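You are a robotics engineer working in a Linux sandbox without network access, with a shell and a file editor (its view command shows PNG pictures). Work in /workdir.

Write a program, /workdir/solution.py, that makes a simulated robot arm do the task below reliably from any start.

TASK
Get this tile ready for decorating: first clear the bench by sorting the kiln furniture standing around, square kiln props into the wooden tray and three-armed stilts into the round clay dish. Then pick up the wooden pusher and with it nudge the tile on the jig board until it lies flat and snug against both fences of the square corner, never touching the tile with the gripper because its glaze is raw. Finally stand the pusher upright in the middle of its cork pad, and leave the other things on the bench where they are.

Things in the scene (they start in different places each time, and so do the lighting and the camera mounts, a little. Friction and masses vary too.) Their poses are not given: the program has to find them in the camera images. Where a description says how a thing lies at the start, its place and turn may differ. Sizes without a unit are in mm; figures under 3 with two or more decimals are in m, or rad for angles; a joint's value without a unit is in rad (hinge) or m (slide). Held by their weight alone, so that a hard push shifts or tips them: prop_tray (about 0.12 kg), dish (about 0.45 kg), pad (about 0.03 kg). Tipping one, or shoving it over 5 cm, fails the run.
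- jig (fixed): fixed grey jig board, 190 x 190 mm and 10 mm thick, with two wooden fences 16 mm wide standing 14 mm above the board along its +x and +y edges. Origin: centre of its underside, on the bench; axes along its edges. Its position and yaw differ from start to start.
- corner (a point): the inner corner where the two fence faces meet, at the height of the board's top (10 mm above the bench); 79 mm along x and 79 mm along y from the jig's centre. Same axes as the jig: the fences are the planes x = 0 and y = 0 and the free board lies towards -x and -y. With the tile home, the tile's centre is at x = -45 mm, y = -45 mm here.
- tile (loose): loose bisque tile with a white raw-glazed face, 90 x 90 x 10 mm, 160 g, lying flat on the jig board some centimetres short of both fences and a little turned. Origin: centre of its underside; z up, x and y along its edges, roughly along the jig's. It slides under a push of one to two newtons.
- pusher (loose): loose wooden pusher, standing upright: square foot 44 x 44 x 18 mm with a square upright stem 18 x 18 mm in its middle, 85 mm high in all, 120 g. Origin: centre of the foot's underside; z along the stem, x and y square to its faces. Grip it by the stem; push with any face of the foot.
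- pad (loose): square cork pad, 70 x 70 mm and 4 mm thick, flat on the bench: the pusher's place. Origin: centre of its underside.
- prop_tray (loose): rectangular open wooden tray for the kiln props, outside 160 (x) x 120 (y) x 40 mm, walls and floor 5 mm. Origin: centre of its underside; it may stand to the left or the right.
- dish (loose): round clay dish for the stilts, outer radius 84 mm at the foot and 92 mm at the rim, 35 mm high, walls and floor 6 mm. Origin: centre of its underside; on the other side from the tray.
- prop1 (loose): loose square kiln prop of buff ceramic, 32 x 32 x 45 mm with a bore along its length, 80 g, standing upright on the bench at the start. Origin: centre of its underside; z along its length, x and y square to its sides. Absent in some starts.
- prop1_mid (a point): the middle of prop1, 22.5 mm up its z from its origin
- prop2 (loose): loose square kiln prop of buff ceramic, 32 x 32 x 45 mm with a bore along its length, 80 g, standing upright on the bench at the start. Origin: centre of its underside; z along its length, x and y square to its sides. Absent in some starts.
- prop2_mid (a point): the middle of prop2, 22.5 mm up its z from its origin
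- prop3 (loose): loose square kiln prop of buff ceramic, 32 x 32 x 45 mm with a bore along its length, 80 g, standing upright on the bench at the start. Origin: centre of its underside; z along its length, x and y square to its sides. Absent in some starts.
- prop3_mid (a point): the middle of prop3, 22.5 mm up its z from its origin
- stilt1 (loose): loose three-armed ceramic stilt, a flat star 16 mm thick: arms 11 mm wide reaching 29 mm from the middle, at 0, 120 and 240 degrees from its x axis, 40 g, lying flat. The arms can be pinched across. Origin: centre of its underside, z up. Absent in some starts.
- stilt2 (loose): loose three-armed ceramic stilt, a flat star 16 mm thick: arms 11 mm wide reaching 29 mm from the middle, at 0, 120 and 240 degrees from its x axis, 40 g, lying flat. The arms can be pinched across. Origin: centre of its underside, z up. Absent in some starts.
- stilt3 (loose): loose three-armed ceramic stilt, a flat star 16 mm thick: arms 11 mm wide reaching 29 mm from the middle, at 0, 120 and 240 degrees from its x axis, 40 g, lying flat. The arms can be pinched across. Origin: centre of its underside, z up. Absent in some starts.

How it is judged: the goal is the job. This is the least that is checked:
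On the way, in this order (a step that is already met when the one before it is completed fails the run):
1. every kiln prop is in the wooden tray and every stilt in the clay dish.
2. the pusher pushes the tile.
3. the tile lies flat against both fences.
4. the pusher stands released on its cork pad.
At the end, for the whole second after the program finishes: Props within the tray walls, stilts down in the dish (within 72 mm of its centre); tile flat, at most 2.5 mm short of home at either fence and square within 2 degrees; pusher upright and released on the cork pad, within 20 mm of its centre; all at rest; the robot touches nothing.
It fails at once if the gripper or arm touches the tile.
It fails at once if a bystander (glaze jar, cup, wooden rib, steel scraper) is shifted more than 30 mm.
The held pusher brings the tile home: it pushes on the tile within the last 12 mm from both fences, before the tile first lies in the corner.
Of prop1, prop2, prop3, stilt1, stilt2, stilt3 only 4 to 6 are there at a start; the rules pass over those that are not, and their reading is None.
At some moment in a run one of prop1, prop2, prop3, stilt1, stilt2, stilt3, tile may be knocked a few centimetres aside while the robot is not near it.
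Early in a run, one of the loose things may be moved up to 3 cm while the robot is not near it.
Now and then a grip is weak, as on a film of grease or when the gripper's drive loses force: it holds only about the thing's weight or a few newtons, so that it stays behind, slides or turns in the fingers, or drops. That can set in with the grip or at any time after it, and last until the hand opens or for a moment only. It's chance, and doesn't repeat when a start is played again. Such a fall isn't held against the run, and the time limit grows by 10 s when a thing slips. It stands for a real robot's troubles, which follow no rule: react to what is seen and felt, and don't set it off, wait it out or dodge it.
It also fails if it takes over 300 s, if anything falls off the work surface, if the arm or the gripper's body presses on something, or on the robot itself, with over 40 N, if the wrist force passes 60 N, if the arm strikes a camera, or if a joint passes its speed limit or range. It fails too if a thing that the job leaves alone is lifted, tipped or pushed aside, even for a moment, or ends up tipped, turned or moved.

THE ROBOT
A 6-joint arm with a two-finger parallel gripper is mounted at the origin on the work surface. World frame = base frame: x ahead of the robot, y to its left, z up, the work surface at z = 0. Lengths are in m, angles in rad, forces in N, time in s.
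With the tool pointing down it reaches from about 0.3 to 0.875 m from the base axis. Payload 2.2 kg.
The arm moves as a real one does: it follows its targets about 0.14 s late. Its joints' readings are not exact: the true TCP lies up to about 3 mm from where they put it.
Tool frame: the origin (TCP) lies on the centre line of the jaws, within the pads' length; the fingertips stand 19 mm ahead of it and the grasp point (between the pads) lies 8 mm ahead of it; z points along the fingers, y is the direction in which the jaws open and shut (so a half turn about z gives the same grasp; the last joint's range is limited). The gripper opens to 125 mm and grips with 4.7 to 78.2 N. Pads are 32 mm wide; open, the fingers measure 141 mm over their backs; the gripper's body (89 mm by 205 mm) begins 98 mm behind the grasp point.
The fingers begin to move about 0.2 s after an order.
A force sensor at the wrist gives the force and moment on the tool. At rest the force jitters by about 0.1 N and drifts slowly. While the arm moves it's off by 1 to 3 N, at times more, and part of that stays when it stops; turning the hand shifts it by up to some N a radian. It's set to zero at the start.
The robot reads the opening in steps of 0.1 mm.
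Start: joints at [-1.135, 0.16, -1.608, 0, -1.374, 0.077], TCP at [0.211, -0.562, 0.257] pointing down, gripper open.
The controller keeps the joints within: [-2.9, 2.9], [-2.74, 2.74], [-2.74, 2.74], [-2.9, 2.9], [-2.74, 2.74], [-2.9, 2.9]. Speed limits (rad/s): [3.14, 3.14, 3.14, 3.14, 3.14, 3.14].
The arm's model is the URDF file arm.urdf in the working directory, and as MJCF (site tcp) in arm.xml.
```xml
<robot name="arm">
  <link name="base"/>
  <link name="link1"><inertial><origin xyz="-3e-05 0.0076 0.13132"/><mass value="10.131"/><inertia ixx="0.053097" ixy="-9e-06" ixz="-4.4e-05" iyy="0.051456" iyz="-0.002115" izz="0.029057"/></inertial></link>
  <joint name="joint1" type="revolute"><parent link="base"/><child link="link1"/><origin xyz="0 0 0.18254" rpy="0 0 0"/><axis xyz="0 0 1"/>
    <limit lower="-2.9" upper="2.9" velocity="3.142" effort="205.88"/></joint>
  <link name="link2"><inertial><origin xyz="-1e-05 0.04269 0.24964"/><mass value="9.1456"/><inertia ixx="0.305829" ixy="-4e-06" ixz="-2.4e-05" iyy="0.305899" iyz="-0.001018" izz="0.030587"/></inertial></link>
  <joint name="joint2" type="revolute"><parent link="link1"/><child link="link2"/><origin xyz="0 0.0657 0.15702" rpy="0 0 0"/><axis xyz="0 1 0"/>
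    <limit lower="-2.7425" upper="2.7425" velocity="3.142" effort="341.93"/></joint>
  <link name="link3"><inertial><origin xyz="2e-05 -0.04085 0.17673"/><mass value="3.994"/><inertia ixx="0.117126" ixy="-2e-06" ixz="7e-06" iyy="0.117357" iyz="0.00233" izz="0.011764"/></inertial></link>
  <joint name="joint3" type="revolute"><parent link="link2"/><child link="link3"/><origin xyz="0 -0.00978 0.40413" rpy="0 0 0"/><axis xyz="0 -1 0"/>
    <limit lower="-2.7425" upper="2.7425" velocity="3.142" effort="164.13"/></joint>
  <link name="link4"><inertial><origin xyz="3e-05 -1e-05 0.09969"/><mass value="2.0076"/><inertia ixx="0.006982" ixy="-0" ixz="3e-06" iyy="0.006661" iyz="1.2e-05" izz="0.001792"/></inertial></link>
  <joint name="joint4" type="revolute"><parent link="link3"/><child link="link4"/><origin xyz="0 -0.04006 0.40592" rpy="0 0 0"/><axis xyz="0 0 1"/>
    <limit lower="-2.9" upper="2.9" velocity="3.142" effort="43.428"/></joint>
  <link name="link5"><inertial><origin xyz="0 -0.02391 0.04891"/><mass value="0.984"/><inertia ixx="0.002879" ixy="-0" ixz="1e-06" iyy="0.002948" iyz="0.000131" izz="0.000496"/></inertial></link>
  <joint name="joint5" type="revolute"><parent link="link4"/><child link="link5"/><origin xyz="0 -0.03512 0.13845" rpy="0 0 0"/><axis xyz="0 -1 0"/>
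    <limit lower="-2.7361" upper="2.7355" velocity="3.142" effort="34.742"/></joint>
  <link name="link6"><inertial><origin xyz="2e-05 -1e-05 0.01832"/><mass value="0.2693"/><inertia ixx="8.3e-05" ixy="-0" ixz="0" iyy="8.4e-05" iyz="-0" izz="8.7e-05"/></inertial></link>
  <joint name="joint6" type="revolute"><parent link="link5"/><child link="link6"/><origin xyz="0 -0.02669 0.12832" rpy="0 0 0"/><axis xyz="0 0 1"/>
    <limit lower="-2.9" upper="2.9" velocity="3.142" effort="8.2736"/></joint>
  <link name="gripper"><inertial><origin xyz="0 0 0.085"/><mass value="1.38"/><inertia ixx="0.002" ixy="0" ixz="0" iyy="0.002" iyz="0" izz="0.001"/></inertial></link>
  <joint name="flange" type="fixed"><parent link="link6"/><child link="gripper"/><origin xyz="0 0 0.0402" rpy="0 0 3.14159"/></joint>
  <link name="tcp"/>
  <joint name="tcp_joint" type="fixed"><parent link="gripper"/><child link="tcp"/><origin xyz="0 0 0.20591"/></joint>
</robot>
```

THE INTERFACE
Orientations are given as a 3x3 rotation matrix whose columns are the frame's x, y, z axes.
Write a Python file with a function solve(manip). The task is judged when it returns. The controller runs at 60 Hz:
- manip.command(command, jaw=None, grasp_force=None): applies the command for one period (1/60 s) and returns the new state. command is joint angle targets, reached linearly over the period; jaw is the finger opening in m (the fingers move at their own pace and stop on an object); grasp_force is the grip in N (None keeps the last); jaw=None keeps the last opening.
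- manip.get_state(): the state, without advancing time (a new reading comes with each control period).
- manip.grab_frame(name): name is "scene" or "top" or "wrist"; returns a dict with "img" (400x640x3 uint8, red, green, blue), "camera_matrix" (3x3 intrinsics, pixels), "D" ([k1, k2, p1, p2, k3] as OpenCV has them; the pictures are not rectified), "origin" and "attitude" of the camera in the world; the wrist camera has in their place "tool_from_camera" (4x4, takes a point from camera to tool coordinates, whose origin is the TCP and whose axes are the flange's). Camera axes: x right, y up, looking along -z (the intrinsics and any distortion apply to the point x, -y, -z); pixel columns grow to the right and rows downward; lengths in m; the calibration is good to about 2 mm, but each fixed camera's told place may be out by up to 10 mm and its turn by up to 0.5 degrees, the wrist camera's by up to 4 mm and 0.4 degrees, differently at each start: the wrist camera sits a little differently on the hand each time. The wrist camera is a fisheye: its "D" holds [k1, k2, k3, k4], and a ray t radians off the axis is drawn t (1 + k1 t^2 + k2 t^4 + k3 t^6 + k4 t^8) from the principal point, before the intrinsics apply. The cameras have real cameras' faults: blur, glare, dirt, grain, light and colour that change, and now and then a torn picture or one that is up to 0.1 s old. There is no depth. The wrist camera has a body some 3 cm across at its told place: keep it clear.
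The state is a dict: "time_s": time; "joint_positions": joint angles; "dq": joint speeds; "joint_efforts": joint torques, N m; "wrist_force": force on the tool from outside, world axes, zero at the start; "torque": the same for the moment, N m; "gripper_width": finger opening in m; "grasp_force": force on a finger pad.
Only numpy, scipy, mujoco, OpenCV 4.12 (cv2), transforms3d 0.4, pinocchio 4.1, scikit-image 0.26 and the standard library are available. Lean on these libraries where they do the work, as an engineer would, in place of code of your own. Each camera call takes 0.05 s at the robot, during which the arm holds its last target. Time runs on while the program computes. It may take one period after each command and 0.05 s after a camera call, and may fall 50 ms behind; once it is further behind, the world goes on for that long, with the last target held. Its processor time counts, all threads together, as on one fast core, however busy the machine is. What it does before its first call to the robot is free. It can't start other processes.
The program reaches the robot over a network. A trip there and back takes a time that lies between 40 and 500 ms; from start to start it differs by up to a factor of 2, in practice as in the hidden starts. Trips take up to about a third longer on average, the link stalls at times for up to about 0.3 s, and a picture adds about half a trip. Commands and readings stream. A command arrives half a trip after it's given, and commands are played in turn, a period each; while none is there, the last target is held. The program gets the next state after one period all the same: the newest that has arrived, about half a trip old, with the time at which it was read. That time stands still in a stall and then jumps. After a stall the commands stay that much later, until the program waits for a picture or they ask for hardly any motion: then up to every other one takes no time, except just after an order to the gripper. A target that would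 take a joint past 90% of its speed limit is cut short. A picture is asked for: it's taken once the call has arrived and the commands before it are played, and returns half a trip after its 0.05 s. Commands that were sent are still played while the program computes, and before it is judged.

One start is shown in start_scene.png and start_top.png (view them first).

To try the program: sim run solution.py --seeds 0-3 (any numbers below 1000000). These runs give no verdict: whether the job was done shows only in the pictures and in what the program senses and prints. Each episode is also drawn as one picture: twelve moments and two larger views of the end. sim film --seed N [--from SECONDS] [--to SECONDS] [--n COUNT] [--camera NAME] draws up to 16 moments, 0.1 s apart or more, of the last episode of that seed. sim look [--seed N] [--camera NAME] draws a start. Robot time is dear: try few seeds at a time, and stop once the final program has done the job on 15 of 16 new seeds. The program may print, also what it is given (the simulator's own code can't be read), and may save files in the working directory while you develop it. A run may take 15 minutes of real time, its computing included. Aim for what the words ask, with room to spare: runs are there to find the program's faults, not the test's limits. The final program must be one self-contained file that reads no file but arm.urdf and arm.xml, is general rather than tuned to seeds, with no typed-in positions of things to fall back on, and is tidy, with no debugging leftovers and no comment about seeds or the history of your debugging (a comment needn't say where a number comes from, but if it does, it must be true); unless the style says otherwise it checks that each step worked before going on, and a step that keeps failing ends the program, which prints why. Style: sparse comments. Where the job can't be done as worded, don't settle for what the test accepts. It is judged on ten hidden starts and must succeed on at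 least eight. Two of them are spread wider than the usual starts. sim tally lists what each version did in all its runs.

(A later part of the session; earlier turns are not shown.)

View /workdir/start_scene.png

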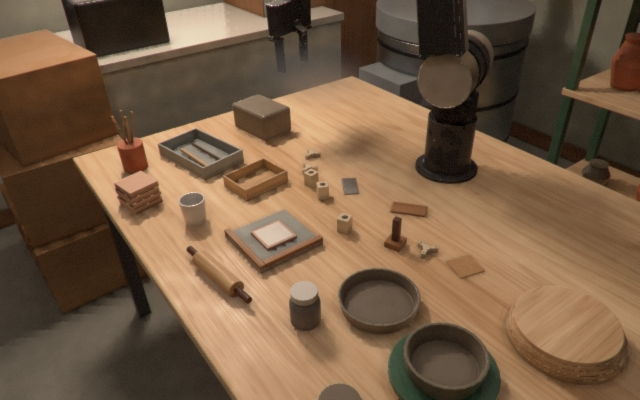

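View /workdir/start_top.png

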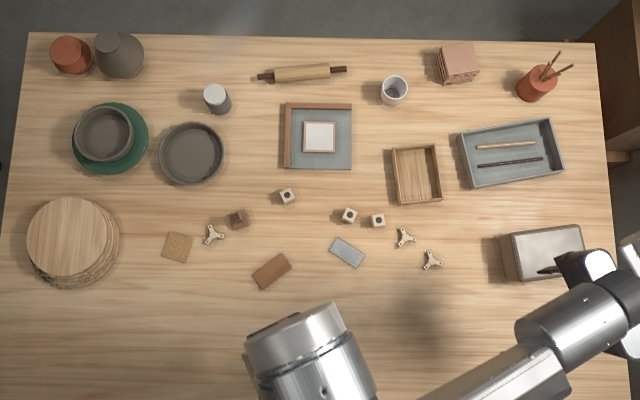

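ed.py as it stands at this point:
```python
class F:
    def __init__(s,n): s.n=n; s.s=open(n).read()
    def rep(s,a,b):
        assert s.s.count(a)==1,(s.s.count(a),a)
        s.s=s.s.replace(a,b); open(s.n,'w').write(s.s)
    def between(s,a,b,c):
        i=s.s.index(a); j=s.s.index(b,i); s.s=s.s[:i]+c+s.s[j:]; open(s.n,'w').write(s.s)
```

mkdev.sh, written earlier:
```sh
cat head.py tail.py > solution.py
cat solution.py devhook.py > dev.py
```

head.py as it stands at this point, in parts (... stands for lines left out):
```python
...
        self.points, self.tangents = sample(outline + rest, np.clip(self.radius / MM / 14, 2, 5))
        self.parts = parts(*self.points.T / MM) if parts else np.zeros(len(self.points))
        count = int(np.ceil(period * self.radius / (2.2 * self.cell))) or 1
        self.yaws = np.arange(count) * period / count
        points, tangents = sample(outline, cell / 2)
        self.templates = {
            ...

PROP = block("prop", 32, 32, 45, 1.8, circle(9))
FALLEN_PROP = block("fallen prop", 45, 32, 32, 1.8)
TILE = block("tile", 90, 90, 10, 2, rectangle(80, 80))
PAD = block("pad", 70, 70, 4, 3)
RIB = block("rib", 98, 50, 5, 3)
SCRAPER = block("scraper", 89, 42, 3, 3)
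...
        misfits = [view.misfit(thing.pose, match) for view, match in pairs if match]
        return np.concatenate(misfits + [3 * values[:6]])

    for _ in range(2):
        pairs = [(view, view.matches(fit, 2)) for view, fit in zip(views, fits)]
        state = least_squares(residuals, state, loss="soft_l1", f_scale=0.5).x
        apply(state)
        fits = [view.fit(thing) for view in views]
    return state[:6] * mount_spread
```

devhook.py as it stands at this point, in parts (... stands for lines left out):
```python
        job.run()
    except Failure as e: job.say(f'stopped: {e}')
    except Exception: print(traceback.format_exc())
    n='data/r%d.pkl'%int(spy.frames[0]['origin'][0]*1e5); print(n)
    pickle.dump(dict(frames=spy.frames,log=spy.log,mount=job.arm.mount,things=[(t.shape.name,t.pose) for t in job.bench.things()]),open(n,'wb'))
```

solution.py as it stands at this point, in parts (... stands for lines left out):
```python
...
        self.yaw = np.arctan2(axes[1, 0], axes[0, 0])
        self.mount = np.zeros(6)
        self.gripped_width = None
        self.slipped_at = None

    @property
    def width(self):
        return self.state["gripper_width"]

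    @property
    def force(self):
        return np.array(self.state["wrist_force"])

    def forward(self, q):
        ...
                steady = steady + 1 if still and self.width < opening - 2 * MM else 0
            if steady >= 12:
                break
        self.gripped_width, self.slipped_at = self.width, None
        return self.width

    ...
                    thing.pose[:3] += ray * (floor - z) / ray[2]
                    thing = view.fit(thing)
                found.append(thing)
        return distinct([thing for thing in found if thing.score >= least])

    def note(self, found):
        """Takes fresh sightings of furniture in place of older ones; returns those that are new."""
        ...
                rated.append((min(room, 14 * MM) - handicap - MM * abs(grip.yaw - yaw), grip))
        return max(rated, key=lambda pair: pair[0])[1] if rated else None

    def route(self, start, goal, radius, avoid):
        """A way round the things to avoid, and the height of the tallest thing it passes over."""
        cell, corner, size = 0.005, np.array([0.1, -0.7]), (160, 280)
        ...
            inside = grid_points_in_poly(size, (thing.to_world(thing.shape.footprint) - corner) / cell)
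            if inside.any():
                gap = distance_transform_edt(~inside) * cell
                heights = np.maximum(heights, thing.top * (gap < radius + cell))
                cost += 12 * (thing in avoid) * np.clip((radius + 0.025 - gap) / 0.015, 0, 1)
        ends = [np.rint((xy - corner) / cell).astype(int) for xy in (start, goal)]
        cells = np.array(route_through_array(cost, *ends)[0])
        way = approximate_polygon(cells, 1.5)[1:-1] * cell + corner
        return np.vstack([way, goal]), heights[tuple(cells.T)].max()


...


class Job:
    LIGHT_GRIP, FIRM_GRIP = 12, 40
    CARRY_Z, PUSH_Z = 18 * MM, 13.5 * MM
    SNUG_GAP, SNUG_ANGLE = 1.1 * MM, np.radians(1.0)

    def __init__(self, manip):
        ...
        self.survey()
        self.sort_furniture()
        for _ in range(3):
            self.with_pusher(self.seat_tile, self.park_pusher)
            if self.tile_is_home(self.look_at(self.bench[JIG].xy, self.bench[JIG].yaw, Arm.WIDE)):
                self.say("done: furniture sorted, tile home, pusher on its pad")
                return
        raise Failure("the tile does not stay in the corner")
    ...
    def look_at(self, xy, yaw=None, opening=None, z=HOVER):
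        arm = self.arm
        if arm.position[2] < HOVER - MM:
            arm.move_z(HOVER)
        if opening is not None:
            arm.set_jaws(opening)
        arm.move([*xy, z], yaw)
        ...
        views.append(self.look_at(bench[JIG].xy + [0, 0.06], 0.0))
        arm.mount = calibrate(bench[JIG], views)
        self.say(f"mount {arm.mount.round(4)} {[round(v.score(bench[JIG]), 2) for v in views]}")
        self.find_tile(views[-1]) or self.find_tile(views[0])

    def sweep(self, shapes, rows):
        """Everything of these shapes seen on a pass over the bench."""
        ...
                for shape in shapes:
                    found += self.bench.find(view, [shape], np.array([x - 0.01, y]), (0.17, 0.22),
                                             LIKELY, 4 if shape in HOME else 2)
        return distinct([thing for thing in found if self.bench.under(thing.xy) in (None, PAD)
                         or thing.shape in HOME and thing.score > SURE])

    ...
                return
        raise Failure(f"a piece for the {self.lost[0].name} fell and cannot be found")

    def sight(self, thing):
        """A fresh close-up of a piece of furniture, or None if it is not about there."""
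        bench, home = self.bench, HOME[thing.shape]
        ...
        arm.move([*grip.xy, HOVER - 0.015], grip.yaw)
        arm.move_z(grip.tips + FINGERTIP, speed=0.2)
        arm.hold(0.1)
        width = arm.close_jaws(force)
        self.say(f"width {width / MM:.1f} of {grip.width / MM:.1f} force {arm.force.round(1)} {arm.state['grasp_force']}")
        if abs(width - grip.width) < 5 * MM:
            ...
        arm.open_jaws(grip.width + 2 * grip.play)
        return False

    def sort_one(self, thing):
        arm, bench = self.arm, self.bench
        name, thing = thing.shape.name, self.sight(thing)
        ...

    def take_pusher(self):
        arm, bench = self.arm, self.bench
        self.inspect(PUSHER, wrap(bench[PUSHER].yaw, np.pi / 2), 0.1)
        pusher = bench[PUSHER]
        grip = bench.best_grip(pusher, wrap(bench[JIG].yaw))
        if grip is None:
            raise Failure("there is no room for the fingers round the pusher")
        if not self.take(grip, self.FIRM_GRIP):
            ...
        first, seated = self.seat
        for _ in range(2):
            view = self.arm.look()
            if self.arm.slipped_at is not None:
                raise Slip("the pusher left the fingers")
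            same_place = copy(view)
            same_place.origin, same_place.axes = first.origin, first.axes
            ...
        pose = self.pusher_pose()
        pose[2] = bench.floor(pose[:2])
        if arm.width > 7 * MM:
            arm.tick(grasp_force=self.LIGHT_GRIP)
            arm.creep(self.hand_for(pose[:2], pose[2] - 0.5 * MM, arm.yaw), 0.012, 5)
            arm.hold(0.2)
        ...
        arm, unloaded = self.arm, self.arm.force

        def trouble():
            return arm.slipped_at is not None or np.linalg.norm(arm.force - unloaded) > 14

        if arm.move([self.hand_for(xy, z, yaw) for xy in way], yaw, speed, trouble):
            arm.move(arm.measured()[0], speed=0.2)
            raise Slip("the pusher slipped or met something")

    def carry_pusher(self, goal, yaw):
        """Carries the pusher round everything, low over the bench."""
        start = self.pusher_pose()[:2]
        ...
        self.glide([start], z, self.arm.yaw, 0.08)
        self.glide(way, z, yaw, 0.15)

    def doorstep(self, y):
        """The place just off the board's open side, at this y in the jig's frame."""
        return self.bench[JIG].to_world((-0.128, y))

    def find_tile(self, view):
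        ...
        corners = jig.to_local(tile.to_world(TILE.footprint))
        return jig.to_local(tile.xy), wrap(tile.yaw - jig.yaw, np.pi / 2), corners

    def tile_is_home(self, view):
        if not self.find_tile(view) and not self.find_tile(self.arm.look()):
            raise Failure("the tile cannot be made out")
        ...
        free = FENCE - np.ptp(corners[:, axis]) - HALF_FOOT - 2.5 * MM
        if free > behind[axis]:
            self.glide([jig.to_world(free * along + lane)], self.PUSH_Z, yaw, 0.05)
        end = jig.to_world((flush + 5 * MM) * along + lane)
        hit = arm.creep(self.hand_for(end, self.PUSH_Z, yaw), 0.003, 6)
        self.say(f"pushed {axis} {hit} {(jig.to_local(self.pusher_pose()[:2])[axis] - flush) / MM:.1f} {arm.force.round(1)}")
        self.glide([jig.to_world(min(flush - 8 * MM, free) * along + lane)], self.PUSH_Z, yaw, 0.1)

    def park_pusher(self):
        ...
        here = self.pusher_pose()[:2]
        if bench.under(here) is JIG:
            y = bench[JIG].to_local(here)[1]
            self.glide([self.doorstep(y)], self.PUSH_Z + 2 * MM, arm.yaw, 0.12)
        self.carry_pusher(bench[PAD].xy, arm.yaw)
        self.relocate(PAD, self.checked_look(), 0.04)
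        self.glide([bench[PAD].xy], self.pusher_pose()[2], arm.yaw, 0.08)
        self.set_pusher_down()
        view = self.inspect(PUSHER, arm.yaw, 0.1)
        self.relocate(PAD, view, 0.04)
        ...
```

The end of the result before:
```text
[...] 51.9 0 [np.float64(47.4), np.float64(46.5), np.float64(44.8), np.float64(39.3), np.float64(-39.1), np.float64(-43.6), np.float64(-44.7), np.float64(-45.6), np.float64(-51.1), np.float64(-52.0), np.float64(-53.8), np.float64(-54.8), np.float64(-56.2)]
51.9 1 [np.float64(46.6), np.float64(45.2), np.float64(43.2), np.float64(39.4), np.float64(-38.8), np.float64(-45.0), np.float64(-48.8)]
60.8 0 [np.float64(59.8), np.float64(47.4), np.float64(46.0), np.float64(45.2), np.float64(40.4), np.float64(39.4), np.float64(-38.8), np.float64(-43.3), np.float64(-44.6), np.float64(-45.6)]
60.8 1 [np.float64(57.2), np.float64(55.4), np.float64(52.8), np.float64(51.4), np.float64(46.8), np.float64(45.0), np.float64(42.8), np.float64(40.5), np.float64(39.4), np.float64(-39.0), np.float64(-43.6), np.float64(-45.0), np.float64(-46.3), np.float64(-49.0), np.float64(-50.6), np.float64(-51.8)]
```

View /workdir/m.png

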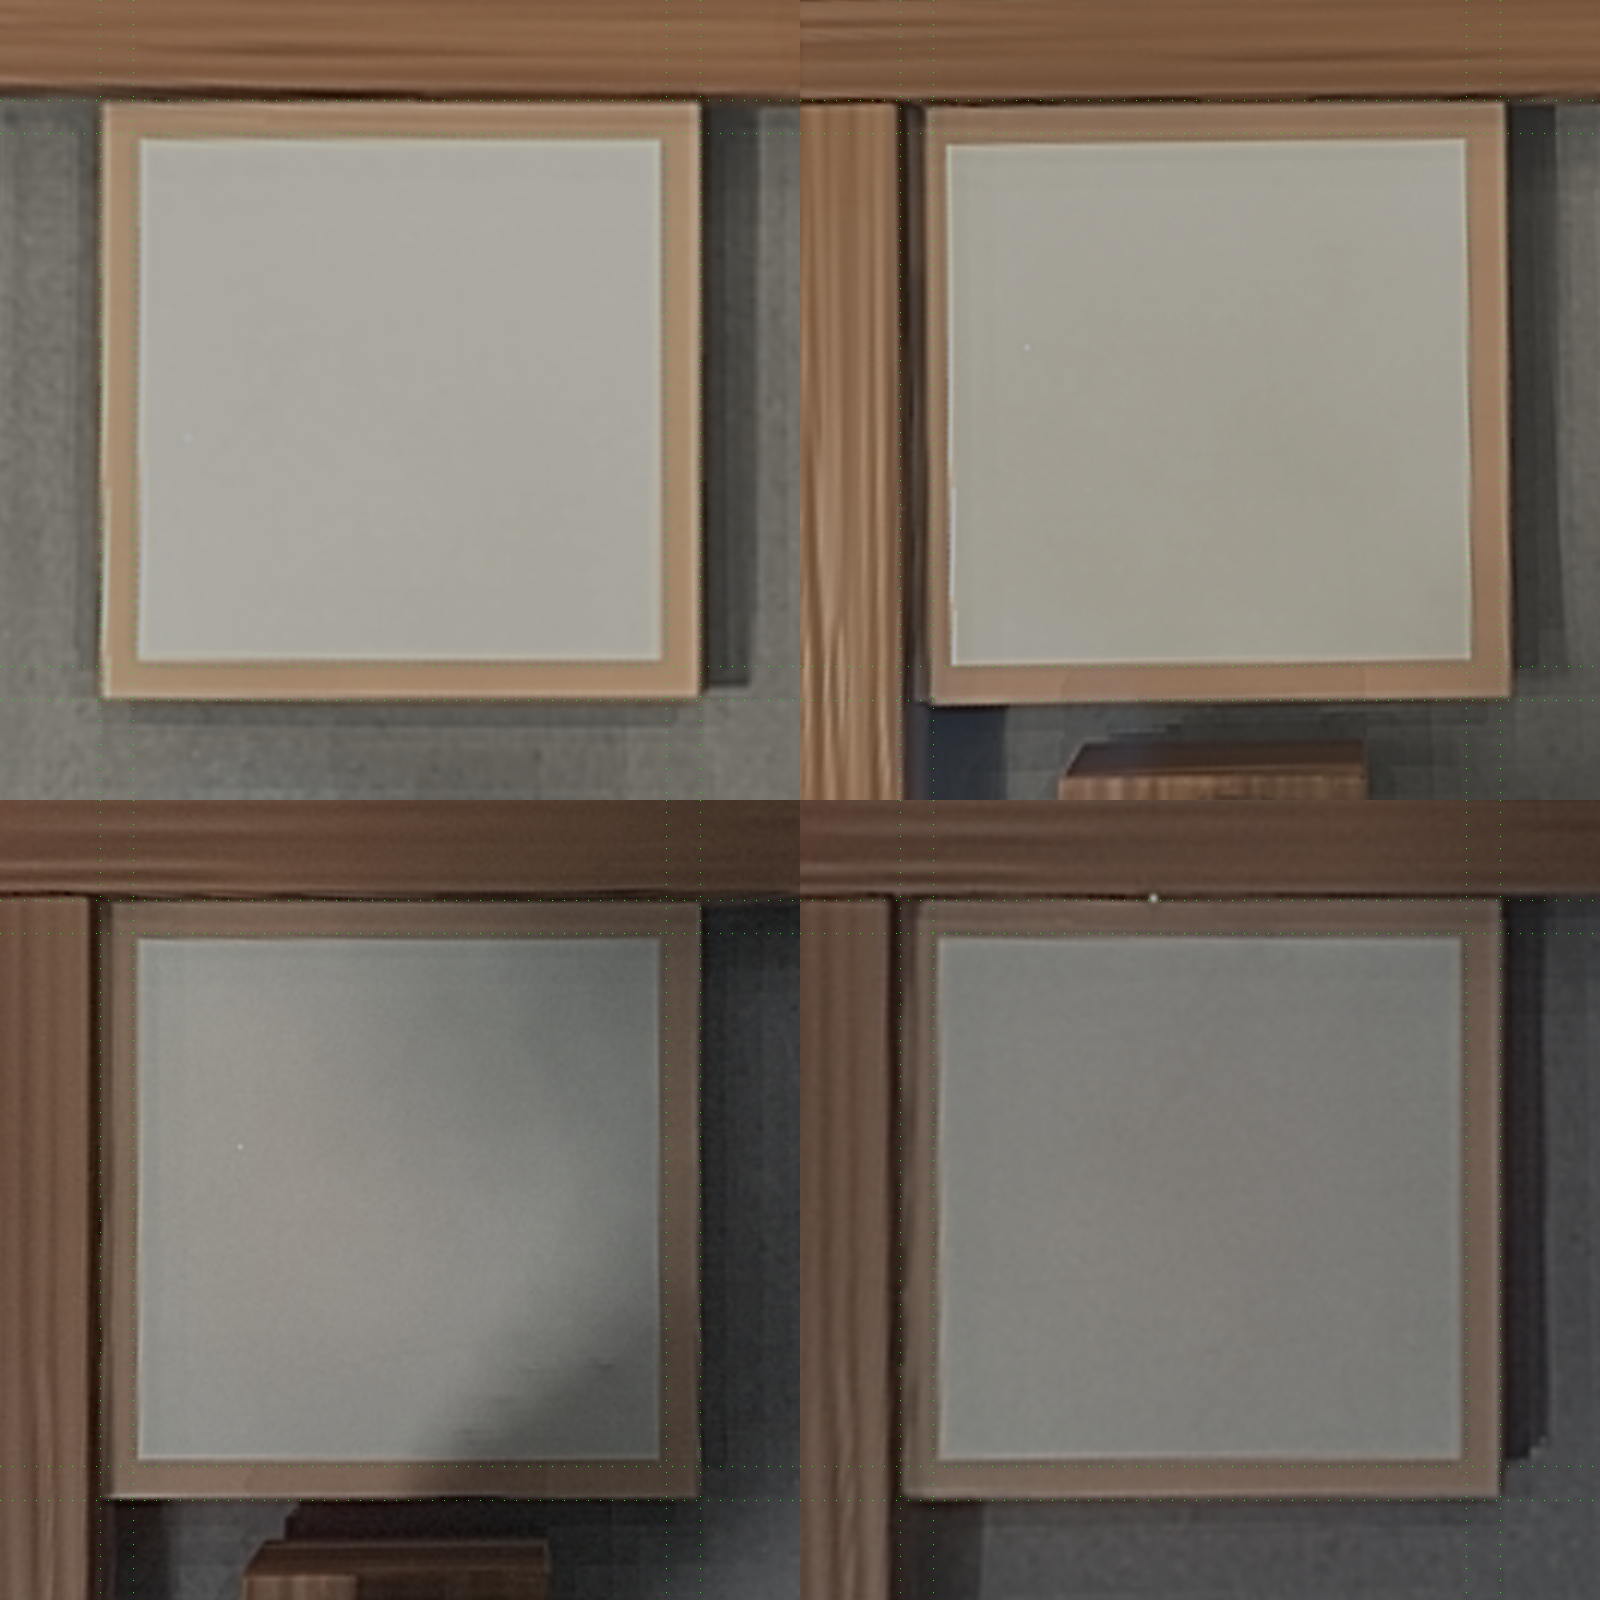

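```bash
cd /workdir; python - <<'E'
from ed import F
h=F('head.py'); t=F('tail.py')
h.rep("self.yaws = np.arange(count) * period / count","self.yaws = (np.arange(count) - count // 2) * period / count")
h.rep('TILE = block("tile", 90, 90, 10, 2, rectangle(80, 80))\n','''TILE = Shape("tile", [(rectangle(90, 90), 10), (rectangle(78, 78), 10)], [], [],
             rectangle(90, 90), np.pi / 2, 2)
''')
t.rep('''        self.slipped_at = None

    @property
    def width''','''        self.slipped_at = None
        self.squeeze = 0.0

    @property
    def grip_is_weak(self):
        return self.state["grasp_force"] < 0.65 * self.squeeze

    @property
    def width''')
t.rep("        self.gripped_width, self.slipped_at = self.width, None","        self.gripped_width, self.slipped_at, self.squeeze = self.width, None, force")
t.rep("            arm.move_z(HOVER)\n","            arm.move_z(HOVER, speed=0.22)\n")
t.between('''        width = arm.close_jaws(force)''','''    def sort_one''','''        for _ in range(2):
            fits = abs(arm.close_jaws(force) - grip.width) < 5 * MM
            self.say(f"width {arm.width / MM:.1f} of {grip.width / MM:.1f} force {arm.force.round(1)} {arm.state['grasp_force']:.1f}")
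            if fits and not arm.grip_is_weak:
                return True
            arm.open_jaws(grip.width + 2 * grip.play)
            if not fits:
                break
            self.say("the grip feels weak")
        return False

''')
t.rep("    LIGHT_GRIP, FIRM_GRIP = 12, 40","    YIELDING_GRIP, LIGHT_GRIP, FIRM_GRIP = 7, 12, 40")
t.rep("arm.tick(grasp_force=self.LIGHT_GRIP)","arm.tick(grasp_force=self.YIELDING_GRIP)")
t.rep('''            if self.arm.slipped_at is not None:
                raise Slip("the pusher left the fingers")''','''            if self.arm.slipped_at is not None or self.arm.grip_is_weak:
                raise Slip("the grip on the pusher has failed")''')
t.rep('''            return arm.slipped_at is not None or np.linalg.norm(arm.force - unloaded) > 14''','''            met = np.linalg.norm(arm.force - unloaded) > 14
            return met or arm.grip_is_weak or arm.slipped_at is not None''')
t.between('''    def carry_pusher''','''    def doorstep''','''    def carry_pusher(self, goal, yaw, short=0.0):
        """Carries the pusher low and round everything, to within `short` of the goal."""
        start = self.pusher_pose()[:2]
        if distance(start, goal) <= short:
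            return
        way, z = self.bench.route(start, goal, PUSHER.radius, self.bench.things(), short)
        z = max(self.CARRY_Z, z + 8 * MM)
        if z > self.pusher_pose()[2] + MM:
            self.glide([start], z, self.arm.yaw, 0.08)
        self.glide(way, z, yaw, 0.2)

''')
t.rep("def route(self, start, goal, radius, avoid):","def route(self, start, goal, radius, avoid, short=0.0):")
t.rep('''                heights = np.maximum(heights, thing.top * (gap < radius + cell))
''','''                heights = np.maximum(heights, thing.top * (gap < radius))
''')
t.rep('''        way = approximate_polygon(cells, 1.5)[1:-1] * cell + corner
        return np.vstack([way, goal]), heights[tuple(cells.T)].max()''','''        cells = cells[:max(1, (np.linalg.norm(cells - ends[1], axis=1) * cell >= short).sum())]
        way = approximate_polygon(cells, 1.5) * cell + corner
        way = np.vstack([way[1:-1], way[-1] if short else goal])
        return way, heights[tuple(cells.T)].max()''')
t.rep("to_world((-0.128, y))","to_world((-0.135, y))")
t.between('''    def tile_is_home''','''    def push(''','''    def tile_gaps(self):
        """How far the tile's middle is from home, along either axis of the jig."""
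        return FENCE - HALF_TILE - self.tile_in_jig()[0]

    def tile_is_home(self, gap, degrees):
        gaps, angle = self.tile_gaps(), np.degrees(self.tile_in_jig()[1])
        self.say(f"tile: {gaps[0] / MM:.1f} and {gaps[1] / MM:.1f} mm short of the fences, "
                 f"turned {angle:.1f} degrees {self.bench[TILE].score:.2f}")
        return gaps.max() < gap and abs(angle) < degrees

    def inspect_tile(self):
        jig = self.bench[JIG]
        for swing in (0, 0.7, -0.7):
            if self.find_tile(self.look_at(jig.xy, jig.yaw + swing, Arm.WIDE)):
                return
        raise Failure("the tile cannot be made out")

    def seat_tile(self):
        jig, yaw = self.bench[JIG], self.bench[JIG].yaw
        if self.bench.under(self.pusher_pose()[:2]) is not JIG:
            y = min(self.tile_in_jig()[0][1], 0.035)
            self.carry_pusher(self.doorstep(y), yaw)
            if not self.find_tile(self.checked_look()):
                self.glide([jig.to_world((-0.075, y))], self.PUSH_Z + 2 * MM, yaw, 0.1)
                self.find_tile(self.checked_look())
        for pushes in range(8):
            if self.tile_is_home(*(self.SNUG if pushes < 5 else self.HOME_ENOUGH)):
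                return
            short = self.tile_gaps() >= self.SNUG[0]
            self.push(int(short[1]) if short.sum() == 1 else pushes % 2, yaw)
            if not self.find_tile(self.checked_look()):
                raise Slip("the tile cannot be made out past the hand")
        raise Failure("the tile does not go home")

''')
t.rep("    SNUG_GAP, SNUG_ANGLE = 1.1 * MM, np.radians(1.0)","    SNUG, HOME_ENOUGH = (1.0 * MM, 0.9), (1.7 * MM, 1.4)")
t.rep('''            self.with_pusher(self.seat_tile, self.park_pusher)
            if self.tile_is_home(self.look_at(self.bench[JIG].xy, self.bench[JIG].yaw, Arm.WIDE)):
''','''            self.inspect_tile()
            self.with_pusher(self.seat_tile, self.park_pusher)
            if not self.furniture_in_place():
                self.sort_furniture()
            self.inspect_tile()
            if self.tile_is_home(*self.HOME_ENOUGH):
''')
t.rep('''    def sight(self''','''    def furniture_in_place(self):
        """Whether tray and dish still hold as many pieces as were put in."""
        bench = self.bench
        for home in sorted(WALL, key=lambda shape: distance(bench[shape].xy, self.arm.position)):
            found = self.furniture_near(self.inspect(home), bench[home].xy, 0.075, home is TRAY)
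            now, before = (sum(bench.under(thing.xy) is home for thing in things)
                           for things in (found, bench.furniture))
            self.say(f"{now} of {before} pieces seen in the {home.name}")
            if now < before:
                return False
        return True

    def sight(self''')
t.rep('''        self.find_tile(views[-1]) or self.find_tile(views[0])
''','''        self.find_tile(views[-1])
''')
t.rep('''        self.inspect(PUSHER, wrap(bench[PUSHER].yaw, np.pi / 2), 0.1)
        pusher = bench[PUSHER]
        grip = bench.best_grip(pusher, wrap(bench[JIG].yaw))
''','''        view = self.inspect(PUSHER, wrap(bench[PUSHER].yaw, np.pi / 2), 0.1)
        pusher = bench[PUSHER]
        if bench.under(pusher.xy) is JIG:
            self.find_tile(view)
        grip = bench.best_grip(pusher, bench[JIG].yaw)
''')
t.between('''        end = jig.to_world((flush''','''        self.say(f"pushed''','''        for end, speed in ((flush - 2.5 * MM, 0.008), (flush + 5 * MM, 0.003)):
            target = self.hand_for(jig.to_world(end * along + lane), self.PUSH_Z, yaw)
            if end > free + 2 * MM and arm.creep(target, speed, 6):
                break
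''')
t.rep('pushed {axis} {hit}','pushed {axis}')
t.rep("min(flush - 8 * MM, free) * along","(flush - 10 * MM) * along")
t.rep('''        self.carry_pusher(bench[PAD].xy, arm.yaw)
        self.relocate(PAD, self.checked_look(), 0.04)
        self.glide([bench[PAD].xy], self.pusher_pose()[2], arm.yaw, 0.08)
''','''        self.carry_pusher(bench[PAD].xy, arm.yaw, short=0.085)
        for _ in range(2):
            self.relocate(PAD, self.checked_look(), 0.04)
            self.glide([bench[PAD].xy], self.pusher_pose()[2], arm.yaw, 0.12)
''')
t.rep('''            self.glide([self.doorstep(y)], self.PUSH_Z + 2 * MM, arm.yaw, 0.12)''','''            self.glide([self.doorstep(y)], self.CARRY_Z, arm.yaw, 0.15)''')
t.rep("return distinct([thing for thing in found if thing.score >= least])","""return distinct([thing for thing in found
                         if thing.score >= least + 0.06 * (thing.shape is FALLEN_PROP)])""")
d=F('devhook.py'); d.rep("n='data/r%d.pkl'%int(spy.frames[0]['origin'][0]*1e5)","n='data/r%d_%d.pkl'%(int(spy.frames[0]['origin'][0]*1e5),len(spy.log))")
E
sh mkdev.sh; time sim run dev.py --seeds 2-4
```

```text
seed 2: ran (143.12 s, 4.39 s of it while the program computed)
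  peaks (forces smoothed over 0.04 s; joint_speed as a share of its limit): {'wrist_N': 7.57, 'joint_speed': 0.43}
  printed:
    [ 12.1 s] mount [ 0.0039 -0.0032 -0.0031  0.0019 -0.0037 -0.0137] [0.85, 0.9, 0.91, 0.89]
    [ 21.4 s] seen: jig [ 0.631 -0.041] 0.80, tray [ 0.584 -0.3  ] 0.74, dish [0.598 0.336] 0.80, tile [ 0.629 -0.04 ] 0.97, scraper [ 0.283 -0.102] 0.88, rib [0.309 0.031] 0.77, pusher [0.366 0.244] 0.71, pad [0.488 0.076] 0.67, prop [ 0.46  -0.198] 0.83, stilt [ 0.457 -0.073] 0.78, stilt [0.483 0.205] 0.75, prop [ 0.398 -0.177] 0.75, stilt [ 0.34 -0.28] 0.75, prop [0.284 0.313] 0.61
    [ 22.7 s] stilt [ 0.34  -0.279  0.     0.     0.    -0.333] 0.77
    [ 25.0 s] width 43.2 of 44.6 force [-0.2 -0.   2.2] 14.2
    [ 33.6 s] stilt is in the dish [(0.81, array([-0.0008, -0.0071]))]
    [ 35.1 s] stilt [0.484 0.205 0.    0.    0.    0.406] 0.77
    [ 37.4 s] width 43.5 of 44.6 force [-0.4 -0.2  1.7] 10.4
    [ 45.0 s] stilt is in the dish [(0.81, array([-0.0054, -0.0037]))]
    [ 46.9 s] prop [ 0.284  0.312  0.     0.     0.    -0.084] 0.53
    [ 49.1 s] width 32.0 of 32.0 force [-0.3  0.1  0.7] 5.6
    [ 49.5 s] the grip feels weak
    [ 50.2 s] width 32.0 of 32.0 force [-0.2 -0.  -0.1] 12.0
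    [ 58.6 s] prop is in the tray [(0.69, array([0.0002, 0.    ]))]
    [ 60.0 s] prop [ 0.459 -0.198  0.     0.     0.    -0.134] 0.70
    [ 62.2 s] width 32.0 of 32.0 force [-0.4  0.3  1.4] 12.0
    [ 67.9 s] prop is in the tray [(0.82, array([0.0009, 0.    ]))]
    [ 69.5 s] prop [ 0.397 -0.176  0.     0.     0.    -0.401] 0.67
    [ 71.7 s] width 32.0 of 32.0 force [-0.2  0.1  1.3] 12.0
    [ 77.7 s] prop is in the tray [(0.76, array([ 0.001 , -0.0001]))]
    [ 79.4 s] stilt [ 0.456 -0.073  0.     0.     0.    -0.933] 0.77
    [ 81.7 s] width 43.3 of 44.6 force [0.1 0.2 0.7] 11.7
    [ 88.9 s] stilt is in the dish [(0.78, array([ 0.0067, -0.0028]))]
    [ 97.0 s] the bench is clear
    [103.2 s] width 17.9 of 18.0 force [-0.4  0.3  1. ] 22.5
    [103.6 s] the grip feels weak
    [104.2 s] width 17.8 of 18.0 force [-0.1  0.1 -0.1] 40.0
    [104.7 s] seat [-1.3  0.2 -2.5 -3.9 -1.5 14.7] 0.62
    [105.8 s] in hand 0.6 0.66
    [109.2 s] in hand 1.0 0.66
    [109.2 s] tile: 69.3 and 8.5 mm short of the fences, turned -11.8 degrees 0.97
    [116.3 s] pushed 0 3.5 [-6.5  2.2 -0. ]
    [117.2 s] in hand 1.0 0.68
    [117.2 s] tile: 0.8 and 6.7 mm short of the fences, turned 0.3 degrees 0.98
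    [121.5 s] pushed 1 1.9 [-2.7 -5.7 -0.5]
    [122.3 s] in hand 1.4 0.68
    [122.3 s] tile: 1.1 and -0.5 mm short of the fences, turned -0.6 degrees 0.94
    [127.2 s] pushed 0 2.9 [-5.6  2.1 -0.2]
    [128.1 s] in hand 0.7 0.70
    [128.1 s] tile: 0.2 and -0.1 mm short of the fences, turned 0.0 degrees 0.98
    [129.7 s] in hand 0.8 0.69
    [131.1 s] in hand 0.8 0.67
    [135.2 s] the pusher stands 0.2 mm from the middle of its pad
    [136.9 s] 3 of 3 pieces seen in the dish
    [139.8 s] 3 of 3 pieces seen in the tray
    [141.5 s] tile: -0.0 and 0.2 mm short of the fences, turned -0.1 degrees 0.96
    [141.5 s] done: furniture sorted, tile home, pusher on its pad
    data/r22483_7743.pkl
seed 3: ran (127.38 s, 3.99 s of it while the program computed)
  peaks (forces smoothed over 0.04 s; joint_speed as a share of its limit): {'wrist_N': 7.16, 'joint_speed': 0.43}
  printed:
    [ 11.8 s] mount [ 0.0004 -0.002  -0.0006 -0.0011 -0.0016 -0.012 ] [0.9, 0.89, 0.89, 0.9]
    [ 20.9 s] seen: jig [0.635 0.015] 0.90, tray [ 0.599 -0.292] 0.78, dish [0.604 0.264] 0.87, tile [0.62  0.007] 0.96, scraper [ 0.307 -0.107] 0.88, pad [ 0.382 -0.273] 0.76, rib [0.324 0.07 ] 0.70, pusher [ 0.475 -0.074] 0.62, prop [0.484 0.01 ] 0.75, prop [ 0.351 -0.371] 0.75, stilt [ 0.41  -0.136] 0.75, prop [0.416 0.123] 0.74, stilt [0.374 0.252] 0.74
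    [ 22.6 s] prop [ 0.35  -0.37   0.     0.     0.     0.574] 0.79
    [ 24.8 s] width 32.0 of 32.0 force [-0.5 -0.2  0.7] 12.0
    [ 31.3 s] prop is in the tray [(0.86, array([ 0.0008, -0.0007]))]
    [ 33.0 s] stilt [ 0.409 -0.136  0.     0.     0.    -0.392] 0.74
    [ 35.3 s] width 43.2 of 44.6 force [-0.3 -0.   0.6] 14.2
    [ 42.7 s] stilt is in the dish [(0.8, array([ 0.001, -0.007]))]
    [ 44.3 s] stilt [0.374 0.251 0.    0.    0.    0.051] 0.75
    [ 46.6 s] width 43.3 of 44.6 force [-0.2 -0.6  1.2] 10.5
    [ 52.8 s] stilt is in the dish [(0.79, array([0.0066, 0.0045]))]
    [ 54.4 s] prop [ 0.415  0.122  0.     0.     0.    -0.692] 0.73
    [ 56.5 s] width 32.0 of 32.0 force [-0.2 -0.3  0.1] 12.0
    [ 63.9 s] prop is in the tray [(0.79, array([-0.0002, -0.0003]))]
    [ 66.1 s] prop [ 0.484  0.01   0.     0.     0.    -0.776] 0.82
    [ 68.4 s] width 32.0 of 32.0 force [-0.4  0.6  1.5] 12.0
    [ 75.6 s] prop is in the tray [(0.76, array([ 0.0005, -0.0005]))]
    [ 82.9 s] the bench is clear
    [ 88.7 s] width 17.8 of 18.0 force [-0.5  0.3  1.7] 40.0
    [ 89.1 s] seat [-0.3 -0.5 -2.2 -4.   4.  -0.1] 0.71
    [ 90.2 s] in hand 0.8 0.68
    [ 91.9 s] in hand 0.4 0.77
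    [ 91.9 s] tile: 64.7 and 5.8 mm short of the fences, turned 7.0 degrees 0.82
    [ 98.2 s] pushed 0 3.1 [-6.9 -0.4  0.3]
    [ 99.1 s] in hand 0.5 0.80
    [ 99.1 s] tile: 0.1 and 6.2 mm short of the fences, turned 0.0 degrees 0.97
    [103.6 s] pushed 1 2.1 [-0.4 -5.8 -1.1]
    [104.4 s] in hand 0.6 0.81
    [104.4 s] tile: 1.0 and -0.6 mm short of the fences, turned -1.6 degrees 0.85
    [109.3 s] pushed 0 2.8 [-6.  -0.2  0.1]
    [110.2 s] in hand 0.4 0.80
    [110.2 s] tile: 0.6 and -0.0 mm short of the fences, turned 0.2 degrees 0.96
    [114.2 s] in hand 0.3 0.76
    [116.0 s] in hand 0.6 0.62
    [120.1 s] the pusher stands 1.3 mm from the middle of its pad
    [121.6 s] 3 of 3 pieces seen in the tray
    [124.2 s] 2 of 2 pieces seen in the dish
    [125.9 s] tile: 0.6 and 0.3 mm short of the fences, turned -0.6 degrees 0.95
    [125.9 s] done: furniture sorted, tile home, pusher on its pad
    data/r23844_6876.pkl
seed 4: ran (115.72 s, 4.01 s of it while the program computed)
  peaks (forces smoothed over 0.04 s; joint_speed as a share of its limit): {'wrist_N': 6.99, 'joint_speed': 0.42}
  printed:
    [ 11.9 s] mount [ 0.0009 -0.0031 -0.0058 -0.0032 -0.0037 -0.0062] [0.89, 0.88, 0.88, 0.91]
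    [ 21.0 s] seen: jig [0.631 0.015] 0.78, tray [0.589 0.311] 0.65, dish [ 0.498 -0.262] 0.83, tile [0.627 0.008] 0.94, scraper [ 0.33  -0.115] 0.83, pad [0.45  0.156] 0.81, pusher [ 0.346 -0.384] 0.74, rib [0.324 0.085] 0.74, stilt [ 0.435 -0.021] 0.76, prop [ 0.414 -0.149] 0.75, stilt [0.377 0.231] 0.74, stilt [ 0.344 -0.28 ] 0.68
    [ 22.4 s] stilt [ 0.344 -0.279  0.     0.     0.     0.217] 0.65
    [ 24.7 s] width 43.3 of 44.6 force [ 0.3 -0.   0.6] 11.1
    [ 30.8 s] stilt is in the dish [(0.8, array([0.0005, 0.0072]))]
    [ 32.1 s] prop [ 0.413 -0.149  0.     0.     0.     0.187] 0.61
    [ 34.3 s] width 32.0 of 32.0 force [ 0.9 -0.   0.8] 12.0
    [ 41.8 s] prop is in the tray [(0.76, array([0.0007, 0.0012]))]
    [ 43.4 s] stilt [ 0.377  0.23   0.     0.     0.    -0.996] 0.75
    [ 45.7 s] width 43.2 of 44.6 force [ 0.3 -0.2  0.7] 12.9
    [ 53.3 s] stilt is in the dish [(0.78, array([-0.0048, -0.004 ]))]
    [ 55.1 s] stilt [ 0.434 -0.022  0.     0.     0.    -0.893] 0.74
    [ 57.5 s] width 43.2 of 44.6 force [0.2 0.2 0.5] 13.8
    [ 63.9 s] stilt is in the dish [(0.78, array([ 0.007 , -0.0043]))]
    [ 73.2 s] the bench is clear
    [ 80.0 s] width 17.8 of 18.0 force [ 0.7 -0.1  0.6] 40.0
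    [ 80.5 s] seat [-0.3  0.4 -2.2  1.9  1.  15.3] 0.74
    [ 81.5 s] in hand 0.5 0.76
    [ 85.9 s] in hand 1.4 0.75
    [ 85.9 s] tile: 35.0 and 41.7 mm short of the fences, turned -9.3 degrees 0.64
    [ 92.0 s] pushed 0 3.0 [-5.6  2.6 -0.5]
    [ 92.9 s] in hand 0.7 0.82
    [ 92.9 s] tile: -0.0 and 40.3 mm short of the fences, turned 0.3 degrees 0.95
    [ 98.0 s] pushed 1 1.7 [-1.8 -6.  -0.3]
    [ 98.9 s] in hand 0.9 0.79
    [ 98.9 s] tile: 0.8 and -0.1 mm short of the fences, turned -0.2 degrees 0.90
    [102.1 s] in hand 0.8 0.78
    [103.9 s] in hand 1.0 0.76
    [108.0 s] the pusher stands 1.1 mm from the middle of its pad
    [109.4 s] 1 of 1 pieces seen in the tray
    [112.3 s] 3 of 3 pieces seen in the dish
    [114.2 s] tile: 0.6 and 0.1 mm short of the fences, turned -0.0 degrees 0.95
    [114.2 s] done: furniture sorted, tile home, pusher on its pad
    data/r21342_6214.pkl
seed 2 drawn, picture: /workdir/pics/film_13_2.png
seed 3 drawn, picture: /workdir/pics/film_13_3.png
seed 4 drawn, picture: /workdir/pics/film_13_4.png
3 run

real	2m23.900s
user	0m0.022s
sys	0m0.010s
```

View /workdir/pics/film_13_4.png

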